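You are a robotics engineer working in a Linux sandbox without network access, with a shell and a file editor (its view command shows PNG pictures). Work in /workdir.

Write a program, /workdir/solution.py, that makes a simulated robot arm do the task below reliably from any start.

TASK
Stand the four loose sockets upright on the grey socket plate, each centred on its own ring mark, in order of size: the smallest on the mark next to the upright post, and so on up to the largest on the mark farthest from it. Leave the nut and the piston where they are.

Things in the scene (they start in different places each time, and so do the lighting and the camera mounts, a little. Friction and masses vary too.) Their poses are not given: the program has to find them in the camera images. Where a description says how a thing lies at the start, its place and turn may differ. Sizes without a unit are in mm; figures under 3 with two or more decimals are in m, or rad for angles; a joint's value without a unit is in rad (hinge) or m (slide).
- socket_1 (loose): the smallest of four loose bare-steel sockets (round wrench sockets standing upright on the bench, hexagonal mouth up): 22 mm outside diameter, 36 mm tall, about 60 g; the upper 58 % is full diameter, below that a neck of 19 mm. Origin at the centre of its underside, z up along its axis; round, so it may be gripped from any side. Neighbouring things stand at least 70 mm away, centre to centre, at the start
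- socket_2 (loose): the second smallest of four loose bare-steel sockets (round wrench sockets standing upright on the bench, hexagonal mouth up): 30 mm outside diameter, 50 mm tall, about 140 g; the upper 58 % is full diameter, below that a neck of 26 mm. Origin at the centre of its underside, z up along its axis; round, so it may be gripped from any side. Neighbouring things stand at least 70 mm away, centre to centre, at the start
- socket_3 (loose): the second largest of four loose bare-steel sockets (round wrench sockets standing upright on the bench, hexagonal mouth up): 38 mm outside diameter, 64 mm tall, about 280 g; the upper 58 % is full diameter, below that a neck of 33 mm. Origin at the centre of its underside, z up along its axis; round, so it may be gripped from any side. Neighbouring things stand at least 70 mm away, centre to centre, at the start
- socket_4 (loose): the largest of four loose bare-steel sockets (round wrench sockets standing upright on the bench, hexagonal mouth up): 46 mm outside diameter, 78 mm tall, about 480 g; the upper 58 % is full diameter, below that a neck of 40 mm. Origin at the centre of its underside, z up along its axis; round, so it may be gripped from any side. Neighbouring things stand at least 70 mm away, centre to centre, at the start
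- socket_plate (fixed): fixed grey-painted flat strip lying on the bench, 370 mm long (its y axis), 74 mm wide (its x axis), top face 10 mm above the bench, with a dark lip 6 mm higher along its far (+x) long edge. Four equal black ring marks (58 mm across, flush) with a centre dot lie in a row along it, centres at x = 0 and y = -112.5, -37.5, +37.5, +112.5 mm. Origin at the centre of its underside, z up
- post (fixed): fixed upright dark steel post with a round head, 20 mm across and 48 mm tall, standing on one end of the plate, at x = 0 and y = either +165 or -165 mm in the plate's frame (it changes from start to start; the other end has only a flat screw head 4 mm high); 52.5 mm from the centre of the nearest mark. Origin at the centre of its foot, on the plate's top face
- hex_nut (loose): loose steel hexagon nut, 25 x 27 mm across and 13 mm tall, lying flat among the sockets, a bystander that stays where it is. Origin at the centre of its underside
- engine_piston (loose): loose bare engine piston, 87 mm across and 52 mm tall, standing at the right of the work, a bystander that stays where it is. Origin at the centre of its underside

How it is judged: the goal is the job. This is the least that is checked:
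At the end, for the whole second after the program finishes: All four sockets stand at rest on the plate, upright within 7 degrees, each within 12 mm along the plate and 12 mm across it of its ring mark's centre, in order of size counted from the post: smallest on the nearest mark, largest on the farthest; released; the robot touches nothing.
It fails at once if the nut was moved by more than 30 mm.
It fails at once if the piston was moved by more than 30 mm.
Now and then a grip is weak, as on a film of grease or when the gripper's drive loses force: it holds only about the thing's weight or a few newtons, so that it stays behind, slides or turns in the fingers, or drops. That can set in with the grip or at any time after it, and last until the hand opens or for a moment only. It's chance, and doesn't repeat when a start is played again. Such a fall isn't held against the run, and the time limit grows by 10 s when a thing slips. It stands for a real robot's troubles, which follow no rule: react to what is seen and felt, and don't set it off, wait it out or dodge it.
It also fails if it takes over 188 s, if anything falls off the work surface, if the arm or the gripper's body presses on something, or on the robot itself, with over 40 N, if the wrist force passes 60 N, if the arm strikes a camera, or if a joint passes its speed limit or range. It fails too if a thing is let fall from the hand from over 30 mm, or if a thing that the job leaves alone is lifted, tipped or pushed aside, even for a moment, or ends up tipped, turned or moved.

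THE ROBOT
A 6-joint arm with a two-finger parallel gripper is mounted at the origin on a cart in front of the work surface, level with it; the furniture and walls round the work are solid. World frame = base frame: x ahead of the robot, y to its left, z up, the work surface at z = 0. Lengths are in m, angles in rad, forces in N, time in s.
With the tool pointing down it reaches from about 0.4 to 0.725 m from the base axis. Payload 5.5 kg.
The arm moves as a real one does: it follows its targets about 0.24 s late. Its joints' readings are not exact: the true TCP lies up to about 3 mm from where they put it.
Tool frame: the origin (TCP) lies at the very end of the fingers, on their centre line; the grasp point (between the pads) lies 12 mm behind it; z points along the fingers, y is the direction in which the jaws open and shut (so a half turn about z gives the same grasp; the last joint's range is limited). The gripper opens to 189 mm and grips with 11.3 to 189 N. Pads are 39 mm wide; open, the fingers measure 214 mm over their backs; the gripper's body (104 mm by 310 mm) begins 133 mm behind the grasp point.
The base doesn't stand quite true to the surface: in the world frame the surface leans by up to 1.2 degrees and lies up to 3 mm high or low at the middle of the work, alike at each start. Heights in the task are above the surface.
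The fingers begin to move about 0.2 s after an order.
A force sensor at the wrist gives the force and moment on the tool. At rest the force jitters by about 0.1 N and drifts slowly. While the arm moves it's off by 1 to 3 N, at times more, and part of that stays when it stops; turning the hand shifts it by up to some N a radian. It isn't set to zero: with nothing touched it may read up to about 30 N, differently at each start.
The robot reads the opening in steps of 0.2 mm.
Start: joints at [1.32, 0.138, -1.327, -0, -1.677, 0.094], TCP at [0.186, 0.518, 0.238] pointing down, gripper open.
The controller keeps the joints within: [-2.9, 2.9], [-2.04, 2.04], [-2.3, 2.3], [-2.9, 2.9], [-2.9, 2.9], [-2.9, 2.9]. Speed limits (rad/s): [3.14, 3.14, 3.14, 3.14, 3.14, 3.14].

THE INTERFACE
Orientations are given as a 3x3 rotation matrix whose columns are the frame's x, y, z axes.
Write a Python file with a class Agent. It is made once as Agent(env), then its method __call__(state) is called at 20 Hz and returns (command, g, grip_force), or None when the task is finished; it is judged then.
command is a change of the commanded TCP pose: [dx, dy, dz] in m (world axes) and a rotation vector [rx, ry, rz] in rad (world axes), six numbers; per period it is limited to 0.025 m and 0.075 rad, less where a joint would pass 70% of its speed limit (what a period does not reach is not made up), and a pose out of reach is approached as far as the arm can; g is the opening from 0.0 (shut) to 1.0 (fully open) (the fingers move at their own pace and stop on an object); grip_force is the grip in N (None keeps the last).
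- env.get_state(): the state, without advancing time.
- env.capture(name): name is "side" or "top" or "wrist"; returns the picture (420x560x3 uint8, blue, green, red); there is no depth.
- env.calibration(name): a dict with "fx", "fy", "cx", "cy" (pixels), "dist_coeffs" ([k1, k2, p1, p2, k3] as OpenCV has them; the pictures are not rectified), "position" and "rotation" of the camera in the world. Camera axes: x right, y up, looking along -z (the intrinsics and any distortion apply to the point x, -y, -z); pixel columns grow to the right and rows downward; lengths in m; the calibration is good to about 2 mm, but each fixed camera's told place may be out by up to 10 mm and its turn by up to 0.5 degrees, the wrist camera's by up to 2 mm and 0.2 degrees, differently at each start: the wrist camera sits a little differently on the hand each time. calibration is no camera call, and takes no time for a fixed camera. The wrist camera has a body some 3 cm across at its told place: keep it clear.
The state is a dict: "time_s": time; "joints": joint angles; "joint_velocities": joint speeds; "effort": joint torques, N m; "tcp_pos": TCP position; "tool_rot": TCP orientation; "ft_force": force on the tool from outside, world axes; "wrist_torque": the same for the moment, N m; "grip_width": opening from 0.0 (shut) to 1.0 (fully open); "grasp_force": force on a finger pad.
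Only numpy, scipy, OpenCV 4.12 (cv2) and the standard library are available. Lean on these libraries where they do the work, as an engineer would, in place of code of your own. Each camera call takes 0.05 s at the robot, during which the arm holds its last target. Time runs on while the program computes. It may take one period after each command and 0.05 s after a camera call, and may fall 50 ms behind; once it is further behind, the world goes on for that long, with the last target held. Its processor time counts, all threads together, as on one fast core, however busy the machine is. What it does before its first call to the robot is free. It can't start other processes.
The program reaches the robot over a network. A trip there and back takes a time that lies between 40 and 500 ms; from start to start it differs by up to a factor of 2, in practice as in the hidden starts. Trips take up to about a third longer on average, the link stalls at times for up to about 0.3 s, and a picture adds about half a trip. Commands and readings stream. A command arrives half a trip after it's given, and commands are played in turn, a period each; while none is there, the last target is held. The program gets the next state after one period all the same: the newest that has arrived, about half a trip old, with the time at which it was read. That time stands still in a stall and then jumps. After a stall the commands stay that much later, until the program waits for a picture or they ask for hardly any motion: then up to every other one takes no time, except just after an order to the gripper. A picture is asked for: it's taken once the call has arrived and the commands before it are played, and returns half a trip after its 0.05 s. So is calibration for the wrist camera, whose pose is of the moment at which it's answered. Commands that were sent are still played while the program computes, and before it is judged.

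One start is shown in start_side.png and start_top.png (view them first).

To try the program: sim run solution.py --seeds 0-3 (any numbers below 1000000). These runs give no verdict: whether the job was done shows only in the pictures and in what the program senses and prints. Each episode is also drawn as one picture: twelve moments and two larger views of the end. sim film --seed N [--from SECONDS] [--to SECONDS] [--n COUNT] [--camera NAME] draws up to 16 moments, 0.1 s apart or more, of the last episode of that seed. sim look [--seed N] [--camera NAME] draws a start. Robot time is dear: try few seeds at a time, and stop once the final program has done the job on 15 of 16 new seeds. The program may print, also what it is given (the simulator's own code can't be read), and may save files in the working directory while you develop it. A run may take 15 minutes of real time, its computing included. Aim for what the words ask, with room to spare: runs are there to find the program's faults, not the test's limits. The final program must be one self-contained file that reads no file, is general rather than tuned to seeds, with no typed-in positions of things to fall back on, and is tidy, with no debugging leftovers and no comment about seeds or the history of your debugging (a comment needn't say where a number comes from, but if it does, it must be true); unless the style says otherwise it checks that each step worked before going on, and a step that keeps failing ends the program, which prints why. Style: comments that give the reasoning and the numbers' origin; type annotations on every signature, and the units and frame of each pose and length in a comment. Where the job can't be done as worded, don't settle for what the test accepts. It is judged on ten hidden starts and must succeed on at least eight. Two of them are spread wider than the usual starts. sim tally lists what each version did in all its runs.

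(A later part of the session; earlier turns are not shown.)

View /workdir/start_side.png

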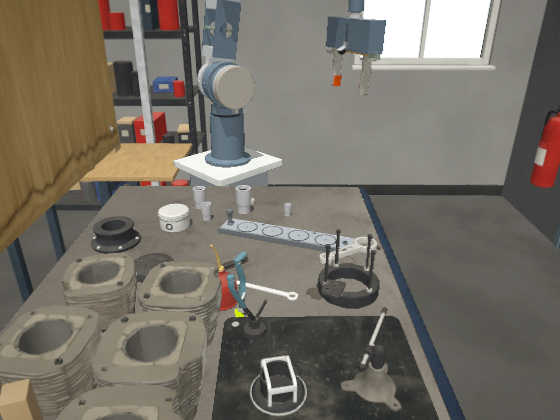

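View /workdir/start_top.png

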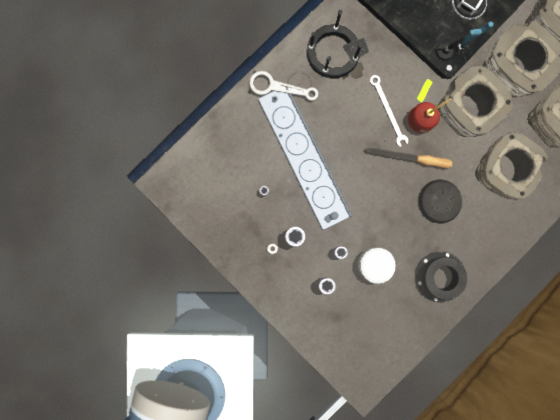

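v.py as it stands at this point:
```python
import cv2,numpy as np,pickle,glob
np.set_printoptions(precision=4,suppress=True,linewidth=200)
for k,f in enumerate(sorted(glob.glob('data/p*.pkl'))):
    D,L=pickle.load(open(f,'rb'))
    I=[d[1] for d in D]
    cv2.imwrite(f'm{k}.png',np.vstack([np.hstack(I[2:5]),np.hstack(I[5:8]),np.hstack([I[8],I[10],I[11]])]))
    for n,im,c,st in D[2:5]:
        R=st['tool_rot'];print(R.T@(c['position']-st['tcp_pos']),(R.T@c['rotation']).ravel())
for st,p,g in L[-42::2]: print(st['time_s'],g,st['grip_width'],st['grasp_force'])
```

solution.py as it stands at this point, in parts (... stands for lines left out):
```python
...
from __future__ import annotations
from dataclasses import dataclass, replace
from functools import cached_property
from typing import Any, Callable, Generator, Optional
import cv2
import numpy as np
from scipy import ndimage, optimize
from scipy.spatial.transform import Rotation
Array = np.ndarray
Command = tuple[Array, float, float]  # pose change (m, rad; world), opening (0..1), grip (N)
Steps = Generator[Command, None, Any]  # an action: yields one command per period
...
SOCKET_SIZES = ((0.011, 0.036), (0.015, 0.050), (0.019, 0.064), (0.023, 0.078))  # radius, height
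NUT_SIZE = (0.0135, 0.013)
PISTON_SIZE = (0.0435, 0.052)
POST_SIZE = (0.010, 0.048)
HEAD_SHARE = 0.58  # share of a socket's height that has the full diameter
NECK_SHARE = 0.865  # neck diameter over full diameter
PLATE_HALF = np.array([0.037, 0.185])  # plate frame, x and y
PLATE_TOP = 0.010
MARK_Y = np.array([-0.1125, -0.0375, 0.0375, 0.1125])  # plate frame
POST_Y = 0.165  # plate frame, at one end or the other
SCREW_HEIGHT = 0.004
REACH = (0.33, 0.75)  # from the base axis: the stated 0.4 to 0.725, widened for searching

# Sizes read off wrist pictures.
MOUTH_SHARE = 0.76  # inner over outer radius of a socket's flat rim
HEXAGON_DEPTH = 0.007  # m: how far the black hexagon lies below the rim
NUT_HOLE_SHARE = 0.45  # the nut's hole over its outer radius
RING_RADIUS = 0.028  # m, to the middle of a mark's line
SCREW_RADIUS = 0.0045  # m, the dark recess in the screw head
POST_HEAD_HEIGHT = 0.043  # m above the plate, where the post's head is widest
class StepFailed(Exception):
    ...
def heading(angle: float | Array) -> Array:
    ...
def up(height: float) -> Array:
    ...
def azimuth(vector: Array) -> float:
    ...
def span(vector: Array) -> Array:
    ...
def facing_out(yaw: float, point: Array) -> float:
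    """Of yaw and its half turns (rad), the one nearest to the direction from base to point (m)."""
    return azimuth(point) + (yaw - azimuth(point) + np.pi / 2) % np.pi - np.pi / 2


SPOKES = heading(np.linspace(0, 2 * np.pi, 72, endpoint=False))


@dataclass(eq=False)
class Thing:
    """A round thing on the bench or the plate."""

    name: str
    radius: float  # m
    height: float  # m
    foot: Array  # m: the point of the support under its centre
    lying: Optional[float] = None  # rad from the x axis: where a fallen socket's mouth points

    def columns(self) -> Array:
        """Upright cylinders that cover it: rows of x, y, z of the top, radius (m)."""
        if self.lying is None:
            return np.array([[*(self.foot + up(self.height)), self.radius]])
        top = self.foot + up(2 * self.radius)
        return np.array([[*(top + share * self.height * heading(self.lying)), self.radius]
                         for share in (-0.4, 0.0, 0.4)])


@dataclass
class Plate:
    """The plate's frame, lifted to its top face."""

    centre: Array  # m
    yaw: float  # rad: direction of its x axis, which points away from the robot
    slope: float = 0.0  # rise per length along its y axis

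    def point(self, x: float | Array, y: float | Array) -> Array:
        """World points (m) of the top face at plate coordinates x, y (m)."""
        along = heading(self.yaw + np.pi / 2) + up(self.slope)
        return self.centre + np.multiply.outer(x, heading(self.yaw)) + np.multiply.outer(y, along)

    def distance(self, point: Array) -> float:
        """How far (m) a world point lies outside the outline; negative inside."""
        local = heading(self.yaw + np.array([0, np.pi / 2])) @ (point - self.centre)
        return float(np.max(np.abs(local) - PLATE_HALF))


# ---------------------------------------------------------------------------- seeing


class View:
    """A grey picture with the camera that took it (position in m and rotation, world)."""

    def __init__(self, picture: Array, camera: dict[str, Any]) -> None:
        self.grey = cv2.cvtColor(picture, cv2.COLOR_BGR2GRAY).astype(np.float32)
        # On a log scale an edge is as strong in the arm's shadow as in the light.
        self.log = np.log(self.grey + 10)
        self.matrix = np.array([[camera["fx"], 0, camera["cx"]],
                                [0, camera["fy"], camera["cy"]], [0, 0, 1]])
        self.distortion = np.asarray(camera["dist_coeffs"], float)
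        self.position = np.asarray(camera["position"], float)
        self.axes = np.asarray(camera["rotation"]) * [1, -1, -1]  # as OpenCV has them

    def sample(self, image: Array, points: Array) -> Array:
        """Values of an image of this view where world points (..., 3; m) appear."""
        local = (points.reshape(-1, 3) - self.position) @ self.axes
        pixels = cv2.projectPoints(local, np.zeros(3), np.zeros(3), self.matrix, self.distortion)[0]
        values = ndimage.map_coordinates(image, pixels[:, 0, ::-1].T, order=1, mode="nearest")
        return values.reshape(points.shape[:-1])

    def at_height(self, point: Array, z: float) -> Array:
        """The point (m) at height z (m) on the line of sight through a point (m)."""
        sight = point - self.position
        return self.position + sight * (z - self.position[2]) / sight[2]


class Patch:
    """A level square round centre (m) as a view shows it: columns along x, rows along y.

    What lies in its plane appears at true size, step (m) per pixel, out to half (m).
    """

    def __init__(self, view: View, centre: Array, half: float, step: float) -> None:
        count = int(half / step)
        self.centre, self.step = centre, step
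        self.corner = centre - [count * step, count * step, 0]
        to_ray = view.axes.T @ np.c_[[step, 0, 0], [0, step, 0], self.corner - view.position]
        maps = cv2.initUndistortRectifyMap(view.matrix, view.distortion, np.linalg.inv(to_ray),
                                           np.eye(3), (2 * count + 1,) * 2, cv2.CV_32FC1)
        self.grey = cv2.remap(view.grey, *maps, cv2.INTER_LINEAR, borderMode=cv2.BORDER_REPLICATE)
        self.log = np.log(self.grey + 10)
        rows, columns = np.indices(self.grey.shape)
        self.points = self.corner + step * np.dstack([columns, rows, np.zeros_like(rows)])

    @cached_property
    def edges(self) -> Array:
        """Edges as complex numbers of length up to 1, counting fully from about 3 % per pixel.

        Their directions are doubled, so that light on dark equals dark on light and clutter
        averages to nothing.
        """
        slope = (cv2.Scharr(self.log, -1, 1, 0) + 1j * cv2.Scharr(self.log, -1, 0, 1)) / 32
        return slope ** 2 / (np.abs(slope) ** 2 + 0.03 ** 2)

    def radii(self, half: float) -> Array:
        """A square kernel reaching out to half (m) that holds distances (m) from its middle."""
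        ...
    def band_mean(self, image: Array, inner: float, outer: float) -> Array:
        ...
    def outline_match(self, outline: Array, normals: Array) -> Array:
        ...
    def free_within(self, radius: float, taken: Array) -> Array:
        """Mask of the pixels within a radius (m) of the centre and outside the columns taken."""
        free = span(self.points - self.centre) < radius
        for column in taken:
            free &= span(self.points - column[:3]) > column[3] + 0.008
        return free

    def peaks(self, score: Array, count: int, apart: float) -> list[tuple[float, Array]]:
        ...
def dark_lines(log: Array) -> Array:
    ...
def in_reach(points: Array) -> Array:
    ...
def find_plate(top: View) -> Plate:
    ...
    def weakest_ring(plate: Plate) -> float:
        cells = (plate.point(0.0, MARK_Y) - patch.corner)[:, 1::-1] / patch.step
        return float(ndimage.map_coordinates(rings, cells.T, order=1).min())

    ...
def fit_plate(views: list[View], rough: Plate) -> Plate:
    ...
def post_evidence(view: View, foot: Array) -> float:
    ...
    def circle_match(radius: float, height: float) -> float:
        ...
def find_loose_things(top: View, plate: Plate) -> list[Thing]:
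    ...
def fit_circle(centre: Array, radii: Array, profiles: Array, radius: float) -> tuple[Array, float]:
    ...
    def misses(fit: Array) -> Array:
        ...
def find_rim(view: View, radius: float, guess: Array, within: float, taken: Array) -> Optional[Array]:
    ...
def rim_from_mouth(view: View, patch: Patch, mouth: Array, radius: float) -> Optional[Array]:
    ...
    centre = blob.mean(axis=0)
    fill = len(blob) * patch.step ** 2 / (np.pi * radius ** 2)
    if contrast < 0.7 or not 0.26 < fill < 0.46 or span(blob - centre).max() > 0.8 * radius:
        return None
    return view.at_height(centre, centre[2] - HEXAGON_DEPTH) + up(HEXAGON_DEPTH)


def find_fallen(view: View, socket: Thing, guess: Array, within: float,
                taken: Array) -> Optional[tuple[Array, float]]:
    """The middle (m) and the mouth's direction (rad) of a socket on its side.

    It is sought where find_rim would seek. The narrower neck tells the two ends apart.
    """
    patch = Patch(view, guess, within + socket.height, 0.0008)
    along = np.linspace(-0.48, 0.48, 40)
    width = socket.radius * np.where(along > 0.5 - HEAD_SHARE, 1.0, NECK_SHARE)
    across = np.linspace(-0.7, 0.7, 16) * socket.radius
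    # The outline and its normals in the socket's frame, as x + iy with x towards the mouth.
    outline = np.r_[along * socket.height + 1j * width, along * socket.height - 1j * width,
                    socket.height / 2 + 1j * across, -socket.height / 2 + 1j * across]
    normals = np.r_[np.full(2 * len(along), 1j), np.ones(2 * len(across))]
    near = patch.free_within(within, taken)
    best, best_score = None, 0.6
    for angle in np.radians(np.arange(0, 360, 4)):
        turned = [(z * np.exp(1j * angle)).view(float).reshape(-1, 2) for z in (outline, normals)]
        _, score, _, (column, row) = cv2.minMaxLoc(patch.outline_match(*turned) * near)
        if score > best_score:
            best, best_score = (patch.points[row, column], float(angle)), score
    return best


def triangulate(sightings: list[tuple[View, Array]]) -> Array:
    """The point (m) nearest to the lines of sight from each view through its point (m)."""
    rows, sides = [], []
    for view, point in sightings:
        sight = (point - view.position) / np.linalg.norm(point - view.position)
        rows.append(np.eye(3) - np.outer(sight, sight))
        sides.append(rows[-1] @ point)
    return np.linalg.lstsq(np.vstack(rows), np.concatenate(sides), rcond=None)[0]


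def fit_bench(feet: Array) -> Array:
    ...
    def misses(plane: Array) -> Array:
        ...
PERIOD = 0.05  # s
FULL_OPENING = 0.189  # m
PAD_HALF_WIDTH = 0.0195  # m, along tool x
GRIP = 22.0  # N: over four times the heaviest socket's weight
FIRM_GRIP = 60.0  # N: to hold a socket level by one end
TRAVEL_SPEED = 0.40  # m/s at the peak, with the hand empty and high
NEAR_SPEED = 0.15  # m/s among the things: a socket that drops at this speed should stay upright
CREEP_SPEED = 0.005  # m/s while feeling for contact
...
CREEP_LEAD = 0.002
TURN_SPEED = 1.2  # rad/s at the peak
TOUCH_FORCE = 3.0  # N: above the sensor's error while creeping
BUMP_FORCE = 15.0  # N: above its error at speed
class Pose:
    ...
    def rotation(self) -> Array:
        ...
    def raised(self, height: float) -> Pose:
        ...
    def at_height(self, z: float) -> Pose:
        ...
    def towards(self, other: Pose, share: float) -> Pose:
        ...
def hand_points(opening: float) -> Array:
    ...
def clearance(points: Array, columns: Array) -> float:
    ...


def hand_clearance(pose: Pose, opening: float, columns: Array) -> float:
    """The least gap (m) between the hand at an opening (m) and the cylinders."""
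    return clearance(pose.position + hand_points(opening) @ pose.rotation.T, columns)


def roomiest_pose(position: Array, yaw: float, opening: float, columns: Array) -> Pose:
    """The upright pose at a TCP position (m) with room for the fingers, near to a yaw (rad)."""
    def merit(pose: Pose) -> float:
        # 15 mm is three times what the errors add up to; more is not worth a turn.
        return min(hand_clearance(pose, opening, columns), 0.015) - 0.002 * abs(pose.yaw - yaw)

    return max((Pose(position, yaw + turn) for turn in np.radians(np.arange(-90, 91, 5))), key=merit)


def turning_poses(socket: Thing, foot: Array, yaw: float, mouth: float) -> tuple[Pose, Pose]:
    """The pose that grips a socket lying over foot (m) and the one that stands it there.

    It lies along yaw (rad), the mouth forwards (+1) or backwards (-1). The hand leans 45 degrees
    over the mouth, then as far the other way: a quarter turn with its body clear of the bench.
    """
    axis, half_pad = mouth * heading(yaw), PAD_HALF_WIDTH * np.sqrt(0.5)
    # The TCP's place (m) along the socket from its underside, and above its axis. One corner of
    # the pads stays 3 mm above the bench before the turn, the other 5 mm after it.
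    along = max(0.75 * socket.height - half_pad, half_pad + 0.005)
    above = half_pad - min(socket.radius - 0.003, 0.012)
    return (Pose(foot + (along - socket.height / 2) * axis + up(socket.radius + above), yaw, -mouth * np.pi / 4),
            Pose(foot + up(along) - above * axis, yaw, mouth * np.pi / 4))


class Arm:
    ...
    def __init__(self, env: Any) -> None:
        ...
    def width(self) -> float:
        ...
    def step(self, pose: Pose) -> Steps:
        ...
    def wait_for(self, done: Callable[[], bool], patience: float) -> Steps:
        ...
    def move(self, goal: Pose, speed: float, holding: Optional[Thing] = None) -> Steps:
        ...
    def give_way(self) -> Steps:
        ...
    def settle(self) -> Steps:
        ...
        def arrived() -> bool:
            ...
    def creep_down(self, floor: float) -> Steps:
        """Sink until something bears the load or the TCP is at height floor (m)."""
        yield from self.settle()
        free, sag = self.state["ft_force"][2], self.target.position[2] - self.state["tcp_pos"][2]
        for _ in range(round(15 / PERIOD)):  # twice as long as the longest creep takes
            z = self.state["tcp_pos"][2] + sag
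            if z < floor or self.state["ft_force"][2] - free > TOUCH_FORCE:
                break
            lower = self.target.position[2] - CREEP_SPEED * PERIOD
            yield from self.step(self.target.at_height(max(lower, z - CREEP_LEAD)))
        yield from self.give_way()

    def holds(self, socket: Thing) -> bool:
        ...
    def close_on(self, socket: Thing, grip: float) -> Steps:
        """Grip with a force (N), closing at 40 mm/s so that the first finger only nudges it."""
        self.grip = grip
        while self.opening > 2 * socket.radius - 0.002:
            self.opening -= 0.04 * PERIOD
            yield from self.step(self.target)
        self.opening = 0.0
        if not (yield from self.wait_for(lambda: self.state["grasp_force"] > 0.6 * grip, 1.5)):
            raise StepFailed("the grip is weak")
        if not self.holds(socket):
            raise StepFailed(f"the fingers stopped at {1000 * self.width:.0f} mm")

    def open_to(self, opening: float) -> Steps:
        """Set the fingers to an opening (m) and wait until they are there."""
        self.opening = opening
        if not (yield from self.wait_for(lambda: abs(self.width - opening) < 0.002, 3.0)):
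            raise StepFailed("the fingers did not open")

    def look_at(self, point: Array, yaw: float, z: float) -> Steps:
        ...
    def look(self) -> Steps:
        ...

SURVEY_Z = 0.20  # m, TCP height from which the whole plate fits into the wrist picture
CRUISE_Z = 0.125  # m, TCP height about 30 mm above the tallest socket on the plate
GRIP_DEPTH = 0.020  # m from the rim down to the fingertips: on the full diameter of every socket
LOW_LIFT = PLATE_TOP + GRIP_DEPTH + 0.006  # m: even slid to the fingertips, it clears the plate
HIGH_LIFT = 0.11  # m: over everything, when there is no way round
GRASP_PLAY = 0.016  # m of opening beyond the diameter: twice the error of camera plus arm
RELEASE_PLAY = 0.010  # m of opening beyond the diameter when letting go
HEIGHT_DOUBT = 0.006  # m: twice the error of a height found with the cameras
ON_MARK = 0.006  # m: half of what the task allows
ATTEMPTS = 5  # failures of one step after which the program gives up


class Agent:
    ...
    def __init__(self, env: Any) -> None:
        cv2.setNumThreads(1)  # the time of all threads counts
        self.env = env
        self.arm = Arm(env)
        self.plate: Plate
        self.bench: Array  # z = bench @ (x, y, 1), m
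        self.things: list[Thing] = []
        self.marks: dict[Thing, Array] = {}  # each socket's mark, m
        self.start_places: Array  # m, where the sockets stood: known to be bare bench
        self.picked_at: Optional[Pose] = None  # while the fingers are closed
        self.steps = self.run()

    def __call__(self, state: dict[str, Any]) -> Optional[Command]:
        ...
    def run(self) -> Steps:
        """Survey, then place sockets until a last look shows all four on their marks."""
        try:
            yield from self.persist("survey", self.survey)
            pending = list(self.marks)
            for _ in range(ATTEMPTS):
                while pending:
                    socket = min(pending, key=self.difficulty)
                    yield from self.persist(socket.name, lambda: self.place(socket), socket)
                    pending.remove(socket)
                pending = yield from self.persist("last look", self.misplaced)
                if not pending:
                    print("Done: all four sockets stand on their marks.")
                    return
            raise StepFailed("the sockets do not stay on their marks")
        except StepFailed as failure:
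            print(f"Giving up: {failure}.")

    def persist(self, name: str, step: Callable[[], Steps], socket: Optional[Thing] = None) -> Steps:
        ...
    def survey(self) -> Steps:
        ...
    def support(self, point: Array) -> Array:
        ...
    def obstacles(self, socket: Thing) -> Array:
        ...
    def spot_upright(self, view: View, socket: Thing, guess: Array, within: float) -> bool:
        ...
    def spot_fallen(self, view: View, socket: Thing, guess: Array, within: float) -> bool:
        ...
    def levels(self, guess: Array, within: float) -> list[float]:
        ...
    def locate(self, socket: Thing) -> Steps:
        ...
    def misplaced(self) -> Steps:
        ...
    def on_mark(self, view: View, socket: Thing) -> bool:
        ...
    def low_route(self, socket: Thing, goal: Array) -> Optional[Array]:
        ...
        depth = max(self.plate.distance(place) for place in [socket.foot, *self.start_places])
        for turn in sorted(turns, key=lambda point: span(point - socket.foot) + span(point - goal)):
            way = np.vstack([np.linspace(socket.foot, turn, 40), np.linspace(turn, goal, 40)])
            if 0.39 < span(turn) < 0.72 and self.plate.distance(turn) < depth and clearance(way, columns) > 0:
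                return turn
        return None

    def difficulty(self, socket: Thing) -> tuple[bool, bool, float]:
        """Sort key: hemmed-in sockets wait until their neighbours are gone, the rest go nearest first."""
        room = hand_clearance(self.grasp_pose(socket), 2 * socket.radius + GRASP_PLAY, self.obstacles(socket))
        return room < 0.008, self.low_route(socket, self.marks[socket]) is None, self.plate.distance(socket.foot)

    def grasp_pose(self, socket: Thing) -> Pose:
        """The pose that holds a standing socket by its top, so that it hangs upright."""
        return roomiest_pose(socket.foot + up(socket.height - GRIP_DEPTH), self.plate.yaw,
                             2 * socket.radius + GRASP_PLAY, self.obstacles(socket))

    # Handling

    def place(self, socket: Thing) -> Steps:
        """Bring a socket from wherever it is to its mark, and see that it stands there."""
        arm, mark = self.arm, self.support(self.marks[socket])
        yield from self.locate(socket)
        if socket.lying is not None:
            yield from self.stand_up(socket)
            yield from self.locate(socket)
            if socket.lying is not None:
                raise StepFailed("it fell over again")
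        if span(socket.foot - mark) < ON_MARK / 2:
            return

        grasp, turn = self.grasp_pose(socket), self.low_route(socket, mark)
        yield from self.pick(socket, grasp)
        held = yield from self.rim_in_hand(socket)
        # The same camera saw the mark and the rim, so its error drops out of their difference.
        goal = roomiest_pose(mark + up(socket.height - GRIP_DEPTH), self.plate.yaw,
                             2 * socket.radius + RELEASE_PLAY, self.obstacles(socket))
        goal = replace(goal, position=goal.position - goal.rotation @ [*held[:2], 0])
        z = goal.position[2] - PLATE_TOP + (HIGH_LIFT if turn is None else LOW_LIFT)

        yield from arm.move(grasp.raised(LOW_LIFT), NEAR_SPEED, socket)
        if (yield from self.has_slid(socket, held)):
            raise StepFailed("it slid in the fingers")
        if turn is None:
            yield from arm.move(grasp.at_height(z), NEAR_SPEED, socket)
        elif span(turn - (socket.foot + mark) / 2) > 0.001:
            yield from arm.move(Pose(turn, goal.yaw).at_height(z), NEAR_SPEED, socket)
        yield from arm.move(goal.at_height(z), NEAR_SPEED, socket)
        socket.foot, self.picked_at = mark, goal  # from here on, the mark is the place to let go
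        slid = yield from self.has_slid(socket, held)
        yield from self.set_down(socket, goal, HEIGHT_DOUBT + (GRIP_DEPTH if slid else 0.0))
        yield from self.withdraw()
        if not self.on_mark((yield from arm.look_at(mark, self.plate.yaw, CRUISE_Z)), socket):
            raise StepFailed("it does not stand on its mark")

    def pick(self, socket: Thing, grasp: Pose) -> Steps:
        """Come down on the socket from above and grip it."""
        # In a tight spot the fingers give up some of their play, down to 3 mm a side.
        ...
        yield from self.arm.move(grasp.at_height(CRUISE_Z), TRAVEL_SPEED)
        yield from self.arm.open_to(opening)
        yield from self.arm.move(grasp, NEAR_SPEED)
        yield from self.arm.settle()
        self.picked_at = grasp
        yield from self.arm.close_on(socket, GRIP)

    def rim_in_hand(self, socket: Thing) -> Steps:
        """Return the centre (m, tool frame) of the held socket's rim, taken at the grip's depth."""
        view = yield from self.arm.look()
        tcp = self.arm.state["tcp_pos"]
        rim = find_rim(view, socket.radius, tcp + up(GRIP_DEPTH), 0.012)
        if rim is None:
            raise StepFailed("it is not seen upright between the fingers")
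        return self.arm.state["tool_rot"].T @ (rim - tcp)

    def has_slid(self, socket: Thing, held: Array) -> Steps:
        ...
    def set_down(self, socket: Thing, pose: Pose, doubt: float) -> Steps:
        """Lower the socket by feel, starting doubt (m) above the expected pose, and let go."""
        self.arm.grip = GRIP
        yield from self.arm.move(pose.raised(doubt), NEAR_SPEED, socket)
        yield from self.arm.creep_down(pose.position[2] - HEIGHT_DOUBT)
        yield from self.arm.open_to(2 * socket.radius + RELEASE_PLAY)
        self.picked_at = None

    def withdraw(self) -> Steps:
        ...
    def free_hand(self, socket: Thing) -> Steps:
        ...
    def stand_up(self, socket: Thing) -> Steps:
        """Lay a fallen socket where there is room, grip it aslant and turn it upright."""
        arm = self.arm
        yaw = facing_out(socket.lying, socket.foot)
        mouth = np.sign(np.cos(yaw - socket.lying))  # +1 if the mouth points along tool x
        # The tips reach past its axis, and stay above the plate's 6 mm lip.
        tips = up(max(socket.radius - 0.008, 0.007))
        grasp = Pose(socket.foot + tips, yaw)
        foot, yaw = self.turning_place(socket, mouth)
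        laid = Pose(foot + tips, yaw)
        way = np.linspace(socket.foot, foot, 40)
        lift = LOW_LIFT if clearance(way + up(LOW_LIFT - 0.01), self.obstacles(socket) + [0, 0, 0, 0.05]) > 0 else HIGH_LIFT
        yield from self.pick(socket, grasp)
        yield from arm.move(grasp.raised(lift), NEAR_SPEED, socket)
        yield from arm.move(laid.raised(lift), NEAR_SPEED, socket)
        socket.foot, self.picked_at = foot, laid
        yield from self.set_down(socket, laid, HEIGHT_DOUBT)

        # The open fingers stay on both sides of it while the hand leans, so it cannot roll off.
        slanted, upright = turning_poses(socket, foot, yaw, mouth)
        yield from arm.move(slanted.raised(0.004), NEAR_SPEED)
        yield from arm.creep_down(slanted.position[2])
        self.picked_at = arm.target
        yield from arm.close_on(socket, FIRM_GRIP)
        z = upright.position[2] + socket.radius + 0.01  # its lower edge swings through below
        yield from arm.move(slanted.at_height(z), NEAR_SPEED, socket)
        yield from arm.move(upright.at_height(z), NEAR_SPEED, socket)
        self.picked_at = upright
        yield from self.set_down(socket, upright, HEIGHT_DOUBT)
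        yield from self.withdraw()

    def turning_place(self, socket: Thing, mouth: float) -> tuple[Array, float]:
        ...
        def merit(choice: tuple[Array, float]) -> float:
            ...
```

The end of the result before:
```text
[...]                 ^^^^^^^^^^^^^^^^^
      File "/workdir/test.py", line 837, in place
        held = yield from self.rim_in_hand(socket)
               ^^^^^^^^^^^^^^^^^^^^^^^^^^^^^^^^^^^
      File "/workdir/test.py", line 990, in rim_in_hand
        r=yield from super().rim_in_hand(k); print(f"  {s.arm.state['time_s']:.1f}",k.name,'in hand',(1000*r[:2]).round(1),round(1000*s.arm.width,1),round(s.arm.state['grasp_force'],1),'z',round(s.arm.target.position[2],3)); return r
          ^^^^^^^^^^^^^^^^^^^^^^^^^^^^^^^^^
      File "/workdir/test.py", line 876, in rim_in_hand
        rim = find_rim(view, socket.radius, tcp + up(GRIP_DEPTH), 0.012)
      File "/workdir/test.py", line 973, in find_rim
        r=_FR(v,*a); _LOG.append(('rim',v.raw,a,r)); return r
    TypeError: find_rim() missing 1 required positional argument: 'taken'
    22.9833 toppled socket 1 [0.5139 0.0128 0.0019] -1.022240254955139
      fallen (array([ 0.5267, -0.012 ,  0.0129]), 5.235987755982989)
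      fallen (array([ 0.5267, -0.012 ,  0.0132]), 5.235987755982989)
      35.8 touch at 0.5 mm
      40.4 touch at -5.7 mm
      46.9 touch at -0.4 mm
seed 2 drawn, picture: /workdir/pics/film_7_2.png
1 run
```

```bash
cd /workdir; sed -i 's/tcp + up(GRIP_DEPTH), 0.012)/tcp + up(GRIP_DEPTH), 0.012, self.obstacles(socket))/' solution.py; wc -l solution.py; sim film --seed 2 --from 24 --to 51 --n 16 --camera wrist | tee o.txt; cp $(grep -o '/workdir.*png' o.txt) m.png
```

View /workdir/m.png

```text
964 solution.py
picture: /workdir/pics/part_0_2.png
```

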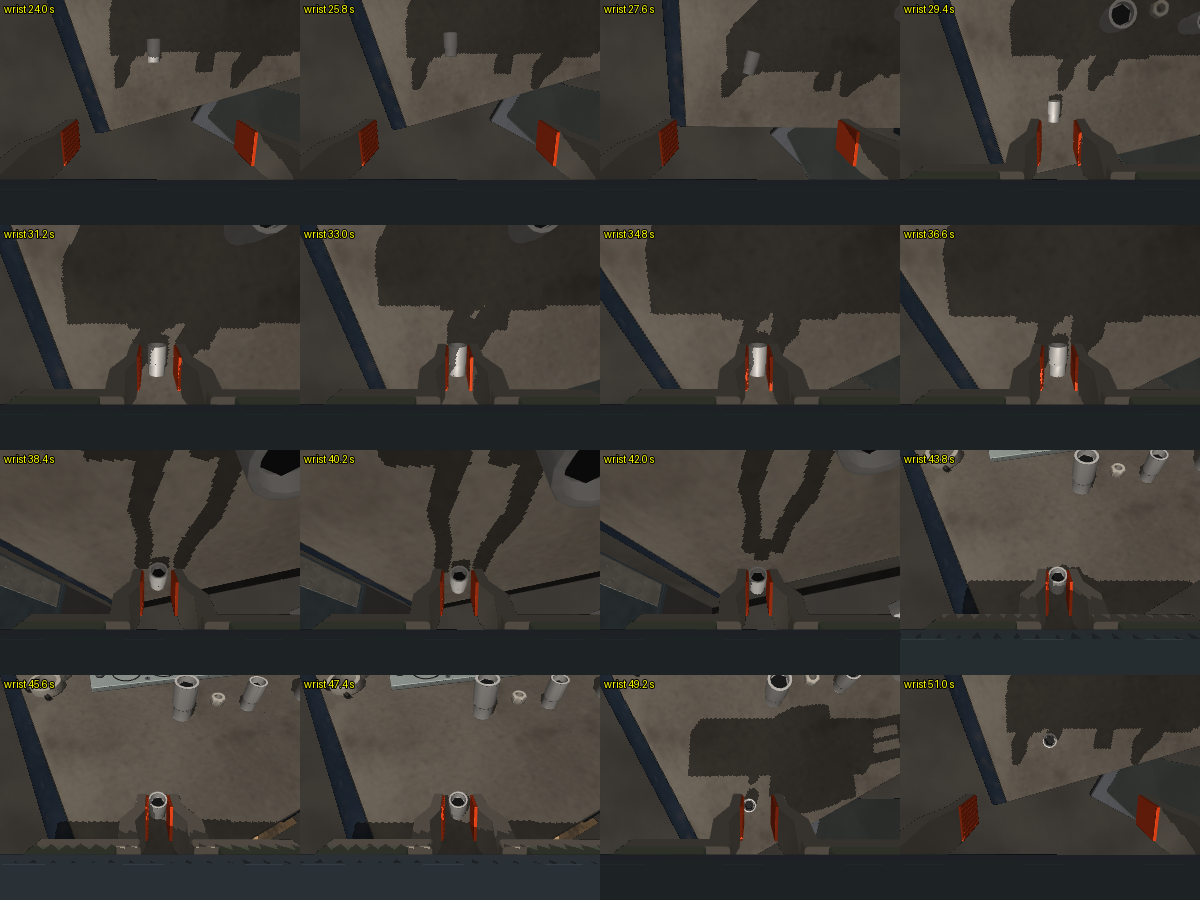

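```bash
cd /workdir; (cat solution.py dbg.py topple.py; echo "WHICH=[3,1,2]") > test.py; sim run test.py --seeds 3-4
```

```text
seed 3: stopped at 37.32 s: the force at the wrist passed 60 N (37.32 s, 3.02 s of it while the program computed)
  peaks (forces smoothed over 0.04 s; joint_speed as a share of its limit): {'wrist_N': 60.72, 'joint_speed': 0.53}
  printed:
    26.275 toppled socket 4 [ 0.4677 -0.2722  0.0034] -1.9931311156106335
      fallen (array([ 0.4877, -0.2218,  0.0264]), 1.117010721276371)
      fallen (array([ 0.4869, -0.2242,  0.0269]), 1.117010721276371)
seed 4: ran (119.43 s, 23.16 s of it while the program computed)
  peaks (forces smoothed over 0.04 s; joint_speed as a share of its limit): {'wrist_N': 8.46, 'joint_speed': 0.49}
  printed:
    24.4667 toppled socket 4 [ 0.505  -0.169   0.0016] -1.370135855124445
      fallen None
      fallen (array([ 0.4966, -0.118 ,  0.0235]), 1.7453292519943295)
      fallen None
      fallen None
      fallen None
      fallen None
      fallen None
      fallen None
      fallen None
      fallen None
      fallen None
      fallen None
      fallen None
      fallen None
      fallen None
      fallen None
    80.7 s, socket 4: the grip is weak.
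    91.3 s, socket 4: the grip is weak.
    99.7 s, socket 4: the grip is weak.
    108.0 s, socket 4: the grip is weak.
    116.4 s, socket 4: the grip is weak.
    socket 4 failed 5 times
    id 407367 bench [ 0.0178  0.0011 -0.0072] err mm [168.9, 248.9, 251.3, 100.5]
seed 3 drawn, picture: /workdir/pics/film_9_3.png
seed 4 drawn, picture: /workdir/pics/film_9_4.png
2 run
```

```bash
cd /workdir; sim film --seed 3 --from 25 --to 37.3 --n 16 --camera wrist | tee o.txt; cp $(grep -o '/workdir.*png' o.txt) m.png
python3 - <<'E'
import pickle,numpy as np,cv2
L,S=pickle.load(open('/workdir/data/r407367.pkl','rb'))
T=[];seen=set()
for k,raw,a,r in L:
    if k=='rim' and a[2]==.015: continue
    if id(raw[0]) not in seen: seen.add(id(raw[0])); T.append(raw[0])
    if r is not None: print(len(T)-1,k,r)
T=[cv2.resize(t,None,fx=.7,fy=.7,interpolation=cv2.INTER_AREA) for t in T[:16]]
while len(T)%4:T.append(T[0]*0)
cv2.imwrite('m0.png',np.vstack([np.hstack(T[i:i+4]) for i in range(0,len(T),4)]))
E
```

View /workdir/m.png

View /workdir/m0.png

```text
picture: /workdir/pics/part_1_3.png
0 rim [ 0.50519895 -0.1689745   0.079608  ]
2 fallen (array([ 0.49655775, -0.11804891,  0.02350633]), 1.7453292519943295)
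12 rim [ 0.77996112 -0.16825518  0.09410002]
13 rim [ 0.78324179 -0.17633024  0.08451607]
14 rim [ 0.77887563 -0.17719645  0.0945659 ]
15 rim [ 0.7830135  -0.17779921  0.08448705]
16 rim [ 0.78005179 -0.17757612  0.08456024]
17 rim [ 0.78003809 -0.17759421  0.08450763]
18 rim [ 0.7800913  -0.17759404  0.08450737]
```

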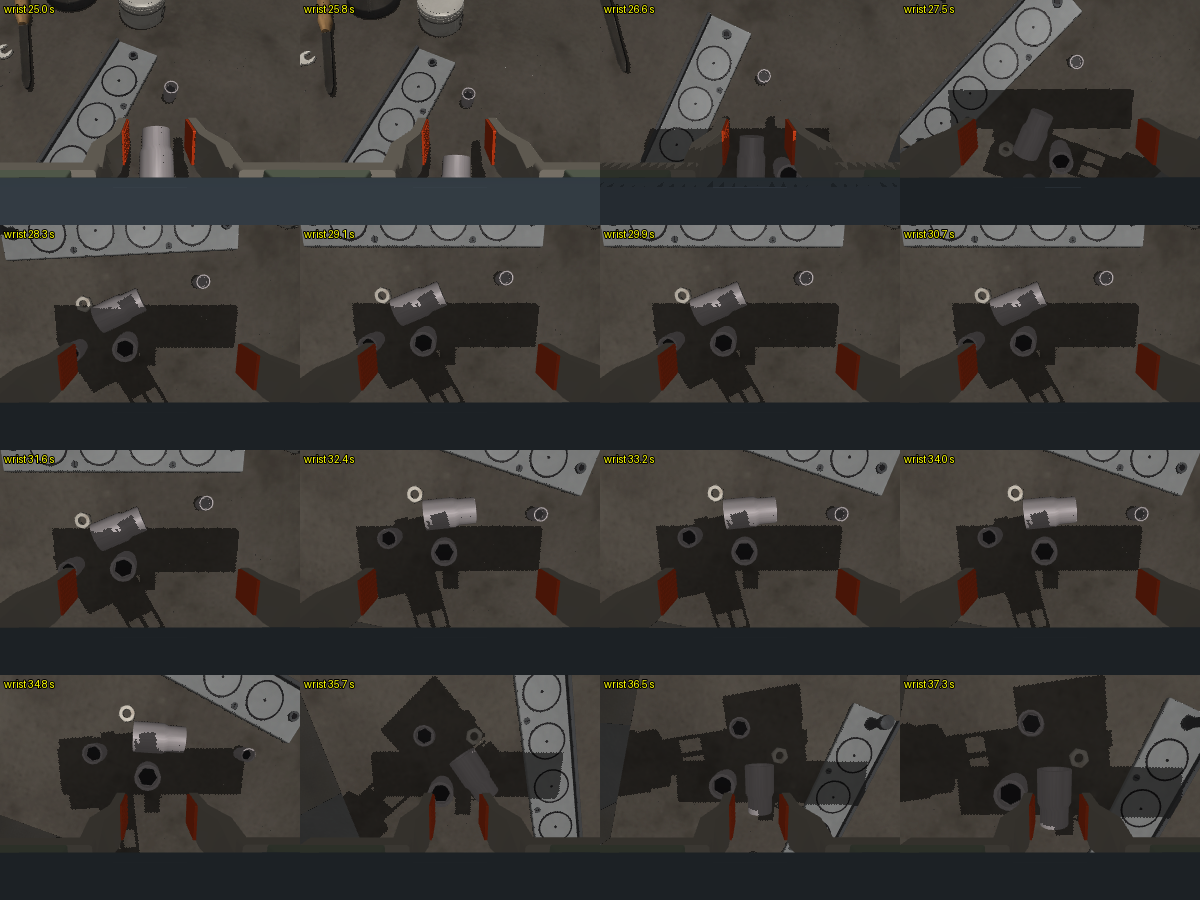

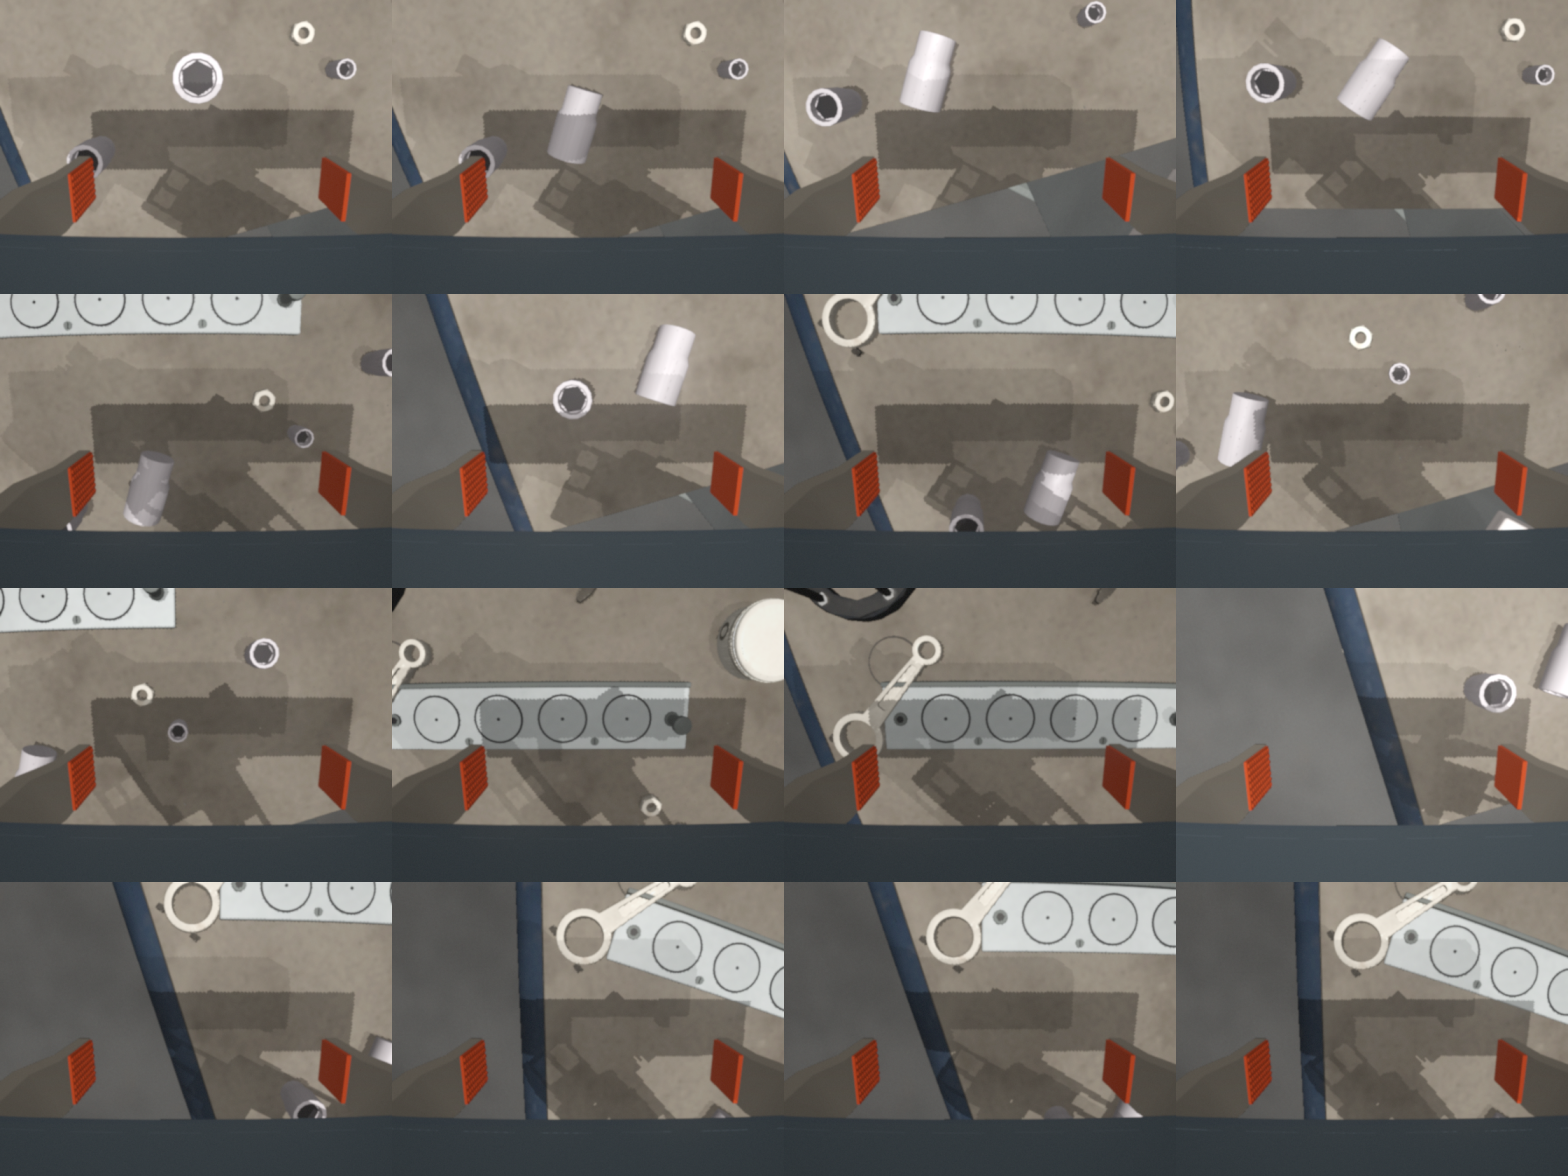

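```bash
cd /workdir; python3 - <<'E'
s=open('solution.py').read()
def rep(a,b):
    global s
    assert a in s,a
    s=s.replace(a,b)
def between(a,b,new):
    global s
    i=s.index(a); j=s.index(b,i); s=s[:i]+new+s[j:]
rep('''"""Mask of the pixels within a radius (m) of the centre and outside the columns taken."""
        free = span(self.points - self.centre) < radius''','''"""Mask of what is within reach, within a radius (m) of the centre and not taken."""
        free = (span(self.points - self.centre) < radius) & in_reach(self.points)''')
between("    def at_height(self, point","\n\nclass Patch",'''    def at_height(self, points: Array, z: float) -> Array:
        """The points (m) at height z (m) on the lines of sight through points (..., 3; m)."""
        sight = points - self.position
        return self.position + sight * (z - self.position[2]) / sight[..., 2:]
''')
between("def find_fallen","def triangulate",'''def fallen_outline(view: View, socket: Thing, middle: Array, angle: float) -> tuple[Array, Array]:
    """Points (m) and unit normals of a lying socket's outline in a view, level with its middle (m).

    Its mouth points at an angle (rad). The taper between neck and head is left out.
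    """
    axis, sight = heading(angle), view.position - middle
    side = np.cross(sight, axis) / np.linalg.norm(np.cross(sight, axis))
    pieces = [np.linspace(start, stop, 16)[:, None] * socket.height * axis + sign * radius * side
              for start, stop, radius in ((-0.48, -0.2, NECK_SHARE * socket.radius),
                                          (0.52 - HEAD_SHARE, 0.48, socket.radius))
              for sign in (-1, 1)]
    arc = np.linspace(0.6, np.pi - 0.6, 16)[:, None]
    for end, radius in ((-1, NECK_SHARE * socket.radius), (1, socket.radius)):
        # An end that faces away is bounded by the nearer half of its edge, else by the farther.
        bulge = np.cross(axis, side) * (1 if end * sight @ axis < socket.height / 2 else -1)
        pieces.append(end * socket.height / 2 * axis + radius * (np.cos(arc) * side + np.sin(arc) * bulge))
    points = view.at_height(middle + np.array(pieces), middle[2])
    normals = np.cross(np.gradient(points, axis=1), up(1.0)).reshape(-1, 3)
    return points.reshape(-1, 3), normals / span(normals)[:, None]


def find_fallen(view: View, socket: Thing, guess: Array, within: float,
                taken: Array) -> Optional[tuple[Array, float]]:
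    """The middle (m) and the mouth's direction (rad) of a socket on its side.

    It is sought where find_rim would seek. The narrower neck tells the two ends apart.
    """
    # Coarse pixels forgive the change of perspective across the patch.
    coarse = Patch(view, guess, within + socket.height, socket.radius / 10)
    near, candidates = coarse.free_within(within, taken), []
    for angle in np.radians(np.arange(0, 360, 8)):
        score = coarse.outline_match(*(fallen_outline(view, socket, guess, angle) - np.array([[guess], [up(0)]])))
        _, match, _, (column, row) = cv2.minMaxLoc(score * near)
        candidates.append((match, coarse.points[row, column], angle))
    match, middle, angle = max(candidates, key=lambda candidate: candidate[0])
    if match < 0.4:
        return None
    fine = Patch(view, middle, socket.height, 0.0007)

    def along_outline(image: Array, fit: Array) -> tuple[Array, Array]:
        points, normals = fallen_outline(view, socket, np.r_[fit[:2], middle[2]], fit[2])
        return fine.sample(image, points), normals[:, 0] + 1j * normals[:, 1]

    def weakness(fit: Array) -> float:
        slopes, normals = along_outline(fine.slope, fit)
        return -np.sqrt(np.abs((slopes / normals).real)).mean()  # the root lets faint edges count

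    starts = [np.r_[middle[:2], angle + flip] for flip in (0, np.pi)]
    simplex = np.vstack([np.zeros(3), np.diag([0.002, 0.002, 0.05])])
    fit = min((optimize.minimize(weakness, start, method="Nelder-Mead",
                                 options={"initial_simplex": start + simplex, "xatol": 0.002})
               for start in starts), key=lambda result: result.fun).x
    edges, normals = along_outline(fine.edges, fit)
    DBG.append((round(match,2),round((edges / normals ** 2).real.mean(),2)))
    if (edges / normals ** 2).real.mean() < 0.55:
        return None
    return np.r_[fit[:2], middle[2]], float(fit[2])


''')
rep('''        score = coarse.outline_match(*(fallen_outline(view, socket, guess, angle) - np.array([[guess], [up(0)]])))
''','''        outline, normals = fallen_outline(view, socket, guess, angle)
        score = coarse.outline_match(outline - guess, normals)
''')
rep('''    @cached_property
    def edges''','''    @cached_property
    def slope(self) -> Array:
        """The gradient of the log brightness per pixel, as x + iy."""
        return (cv2.Scharr(self.log, -1, 1, 0) + 1j * cv2.Scharr(self.log, -1, 0, 1)) / 32

    @cached_property
    def edges''')
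rep('''        slope = (cv2.Scharr(self.log, -1, 1, 0) + 1j * cv2.Scharr(self.log, -1, 0, 1)) / 32
        return slope ** 2 / (np.abs(slope) ** 2 + 0.03 ** 2)
''','''        return self.slope ** 2 / (np.abs(self.slope) ** 2 + 0.03 ** 2)

    def sample(self, image: Array, points: Array) -> Array:
        """Values of an image of this patch at points (n, 3; m) in its plane."""
        return ndimage.map_coordinates(image, (points - self.corner)[:, 1::-1].T / self.step, order=1)
''')
rep('''        cells = (plate.point(0.0, MARK_Y) - patch.corner)[:, 1::-1] / patch.step
        return float(ndimage.map_coordinates(rings, cells.T, order=1).min())''','''        return float(patch.sample(rings, plate.point(0.0, MARK_Y)).min())''')

rep('''            pending = list(self.marks)
            for _ in range(ATTEMPTS):
                while pending:
                    socket = min(pending, key=self.difficulty)
                    yield from self.persist(socket.name, lambda: self.place(socket), socket)
                    pending.remove(socket)
                pending = yield from self.persist("last look", self.misplaced)
                if not pending:''','''            self.pending = list(self.marks)
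            for _ in range(ATTEMPTS):
                while self.pending:
                    socket = min(self.pending, key=self.difficulty)
                    yield from self.persist(socket.name, lambda: self.attend_to(socket), socket)
                self.pending = yield from self.persist("last look", self.misplaced)
                if not self.pending:''')
rep("        self.start_places: Array ","        self.pending: list[Thing] = []  # the sockets not yet seen on their marks\n        self.start_places: Array ")
between("    def difficulty(","        held = yield from",'''    def difficulty(self, socket: Thing) -> tuple[bool, bool, float]:
        """Sort key: hemmed-in sockets wait for their neighbours to go; else the nearest is first."""
        return (self.hemmed_in(socket), self.low_route(socket, self.marks[socket]) is None,
                self.plate.distance(socket.foot))

    def hemmed_in(self, socket: Thing) -> bool:
        """Whether the open fingers lack room beside the socket."""
        opening = 2 * socket.radius + GRASP_PLAY
        return hand_clearance(self.grasp_pose(socket), opening, self.obstacles(socket)) < SAFE_GAP

    def grasp_pose(self, socket: Thing) -> Pose:
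        """The pose that takes a socket from above: by the top if it stands, so it hangs upright."""
        opening, columns = 2 * socket.radius + GRASP_PLAY, self.obstacles(socket)
        if socket.lying is None:
            return roomiest(turns_about(socket.foot + up(socket.height - GRIP_DEPTH), self.plate.yaw),
                            opening, columns)
        # Across a fallen one, with the tips past its axis, as near its middle as there is room.
        tips = socket.foot + up(max(socket.radius - 0.008, HEIGHT_DOUBT))
        return roomiest([Pose(tips + share * socket.height * heading(socket.lying),
                              facing_out(socket.lying, socket.foot))
                         for share in (0.05, 0.2, -0.1, 0.35, -0.3, 0.5, -0.5)], opening, columns)

    # Handling

    def attend_to(self, socket: Thing) -> Steps:
        """Bring a socket from wherever it is to its mark; strike it off once it is seen there."""
        mark = self.support(self.marks[socket])
        yield from self.locate(socket)
        if self.hemmed_in(socket) and not all(map(self.hemmed_in, self.pending)):
            return
        if socket.lying is not None:
            yield from self.stand_up(socket)
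            yield from self.locate(socket)
            if socket.lying is not None:
                raise StepFailed("it fell over again")
        if span(socket.foot - mark) > ON_MARK / 2:
            yield from self.carry(socket, mark)
            if not self.on_mark((yield from self.arm.look_at(mark, self.plate.yaw, CRUISE_Z)), socket):
                raise StepFailed("it does not stand on its mark")
        self.pending.remove(socket)

    def carry(self, socket: Thing, mark: Array) -> Steps:
        """Move a standing socket to a mark (m), checking the hold after the lift and on arrival."""
        arm, grasp, turn = self.arm, self.grasp_pose(socket), self.low_route(socket, mark)
        yield from self.pick(socket, grasp, GRIP)
''')
rep('''        goal = roomiest_pose(mark + up(socket.height - GRIP_DEPTH), self.plate.yaw,
                             2 * socket.radius + RELEASE_PLAY, self.obstacles(socket))''','''        goal = roomiest(turns_about(mark + up(socket.height - GRIP_DEPTH), self.plate.yaw),
                        2 * socket.radius + RELEASE_PLAY, self.obstacles(socket))''')
between("        if not self.on_mark((yield from arm.look_at(mark","    def rim_in_hand",'''
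    def pick(self, socket: Thing, grasp: Pose, grip: float) -> Steps:
        """Come down on the socket from above and grip it with a force (N)."""
        arm, columns = self.arm, self.obstacles(socket)
        # In a tight spot the fingers give up some of their play, down to 3 mm a side.
        opening = 2 * socket.radius + GRASP_PLAY
        opening -= 2 * np.clip(SAFE_GAP - hand_clearance(grasp, opening, columns), 0, 0.005)
        # Where they might land on the plate, its lip or a neighbour, they feel their way down.
        safe = grasp
        if socket.lying is not None and self.plate.distance(grasp.position) < opening / 2 + 0.03:
            safe = grasp.at_height(max(grasp.position[2], self.plate.centre[2] + LIP_HEIGHT + HEIGHT_DOUBT))
        while hand_clearance(safe.raised(-0.002), opening, columns) < SAFE_GAP / 2:
            safe = safe.raised(0.002)

        arm.opening = opening
        yield from arm.move(grasp.at_height(CRUISE_Z), TRAVEL_SPEED)
        yield from arm.open_to(opening)
        yield from arm.move(safe, NEAR_SPEED)
        yield from arm.settle()
        if safe is not grasp:
            yield from arm.creep_down(grasp.position[2])
            if arm.target.position[2] > grasp.position[2] + 0.008:
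                raise StepFailed("the fingers landed on something")
        self.picked_at = arm.target
        yield from arm.close_on(socket, grip)

''')
rep("        self.arm.grip = GRIP\n","")
rep("PLATE_TOP = 0.010\n","PLATE_TOP = 0.010\nLIP_HEIGHT = 0.006\n")
rep("RELEASE_PLAY =","SAFE_GAP = 0.007  # m between a finger and a neighbour: twice the error of their places\nRELEASE_PLAY =")
between("def roomiest_pose","def turning_poses",'''def turns_about(position: Array, yaw: float) -> list[Pose]:
    """Upright poses at a TCP position (m), from a yaw (rad) out to a quarter turn either way."""
    return [Pose(position, yaw + np.radians(turn)) for turn in sorted(range(-90, 91, 5), key=abs)]


def roomiest(poses: list[Pose], opening: float, columns: Array) -> Pose:
    """The first pose that leaves the hand at an opening (m) an ample 14 mm, or else the most."""
    return max(poses, key=lambda pose: min(hand_clearance(pose, opening, columns), 0.014))


''')
between('''        if not (yield from self.wait_for(lambda: self.state["grasp_force"]''',"    def open_to",'''        firm = yield from self.wait_for(lambda: self.state["grasp_force"] > 0.6 * grip, 1.5)
        if not self.holds(socket):
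            raise StepFailed(f"the fingers stopped at {1000 * self.width:.0f} mm")
        if not firm:
            raise StepFailed("the grip is weak")

''')
rep("range(round(15 / PERIOD)):  # twice as long as the longest creep takes","range(round(30 / PERIOD)):  # time enough for the tallest socket's height")
between("        arm = self.arm\n        yaw = facing_out(socket.lying","        yield from arm.move(grasp.raised(lift)",'''        arm = self.arm
        yield from self.pick(socket, self.grasp_pose(socket), FIRM_GRIP)
        grasp = arm.target
        mouth = np.sign(np.cos(grasp.yaw - socket.lying))  # +1 if the mouth points along tool x
        foot, yaw = self.turning_place(socket, mouth)
        turn = Rotation.from_euler("z", yaw - grasp.yaw)
        laid = Pose(foot + turn.apply(grasp.position - socket.foot), yaw)
        # It swings round as it goes, so it stays low only with its own length of room all the way.
        gap = span(np.linspace(socket.foot, foot, 40)[:, None] - self.obstacles(socket)[:, :3])
        lift = LOW_LIFT if (gap - self.obstacles(socket)[:, 3]).min() > socket.height + SAFE_GAP else HIGH_LIFT
''')
open('solution.py','w').write(s)
E
cat > t4.py <<'E'
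import pickle,glob,sys,time
from solution import *
import solution as so
so.DBG=[]
np.set_printoptions(precision=4,suppress=True,linewidth=200)
L,S=pickle.load(open(f'data/r407367.pkl','rb'))
for k,raw,a,r in L:
    if k!='fallen': continue
    t=time.process_time(); so.DBG.clear()
    r=find_fallen(View(*raw),Thing('',a[0],a[1],a[2]),*a[2:]); print(a[2],a[3],r,so.DBG,round(time.process_time()-t,2))
print('false-alarm check')
for f in glob.glob('data/p*.pkl'):
    D,_=pickle.load(open(f,'rb')); top=View(*D[0][1:3]); T=find_loose_things(top,find_plate(top)); C=np.vstack([t.columns() for t in T])
    for d in D[4:8]:
        v=View(d[1],d[2]); so.DBG.clear()
        print([find_fallen(v,Thing('',r,h,None),np.r_[v.position[:2],r],.11,C) is not None for r,h in SOCKET_SIZES],np.array(so.DBG).tolist())
E
python3 t4.py
```

```text
[ 0.505  -0.169   0.0246] 0.11 (array([ 0.4951, -0.117 ,  0.0246]), 1.753853540455054) [(0.75, np.float64(0.7))] 0.19
[ 0.4414 -0.138   0.0235] 0.11 (array([ 0.4959, -0.1171,  0.0235]), 8.055859108673786) [(0.82, np.float64(0.75))] 0.18
[ 0.4966 -0.118   0.0245] 0.01 None [(0.69, np.float64(0.53))] 0.1
[ 0.5075 -0.2614  0.0246] 0.11 None [(0.47, np.float64(0.33))] 0.17
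[ 0.5075 -0.2614  0.0346] 0.11 None [(0.49, np.float64(0.39))] 0.17
[ 0.5647 -0.0719  0.0258] 0.11 (array([ 0.495 , -0.1176,  0.0258]), 1.7790740463738606) [(0.76, np.float64(0.63))] 0.17
[ 0.6309 -0.1952  0.0268] 0.11 None [(0.57, np.float64(0.32))] 0.18
[ 0.6309 -0.1952  0.0368] 0.11 None [(0.54, np.float64(0.34))] 0.17
[ 0.318  -0.2042  0.0212] 0.11 None [(0.46, np.float64(0.29))] 0.18
[ 0.3842 -0.3276  0.0223] 0.11 None [(0.47, np.float64(0.26))] 0.17
[ 0.3842 -0.3276  0.0323] 0.11 None [(0.44, np.float64(0.2))] 0.18
[ 0.5737 -0.3848  0.0256] 0.11 None [(0.52, np.float64(0.38))] 0.17
[ 0.5737 -0.3848  0.0356] 0.11 None [(0.52, np.float64(0.39))] 0.19
[ 0.6971 -0.3186  0.0279] 0.11 None [(0.48, np.float64(0.3))] 0.18
[ 0.6971 -0.3186  0.0379] 0.11 None [(0.52, np.float64(0.34))] 0.22
[ 0.6881 -0.0057  0.0281] 0.11 None [(0.54, np.float64(0.32))] 0.22
false-alarm check
[False, False, True, False] [[0.5, 0.47], [0.61, 0.49], [0.57, 0.6], [0.56, 0.33]]
[False, False, False, False] [[0.52, 0.45], [0.45, 0.37], [0.44, 0.33], [0.48, 0.39]]
[False, True, False, False] [[0.49, 0.46], [0.59, 0.58], [0.49, 0.43], [0.46, 0.31]]
[False, False, False, False] [[0.56, 0.48], [0.54, 0.48], [0.62, 0.5], [0.48, 0.36]]
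[False, False, False, False] [[0.54, 0.51], [0.53, 0.43], [0.52, 0.41], [0.51, 0.48]]
[False, False, False, False] [[0.43, 0.4], [0.47, 0.44], [0.43, 0.38], [0.41, 0.39]]
[False, False, False, False] [[0.46, 0.4], [0.43, 0.33], [0.54, 0.54], [0.52, 0.44]]
[False, False, False, False] [[0.57, 0.52], [0.48, 0.37], [0.5, 0.47], [0.45, 0.34]]
[False, True, False, False] [[0.47, 0.45], [0.63, 0.64], [0.46, 0.41], [0.46, 0.43]]
[False, False, False, False] [[0.4, 0.36], [0.48, 0.37]]
[False, False, False, False] [[0.56, 0.54], [0.52, 0.44], [0.48, 0.4], [0.45, 0.33]]
[False, False, False, False] [[0.53, 0.48], [0.57, 0.47], [0.55, 0.43], [0.47, 0.24]]
```

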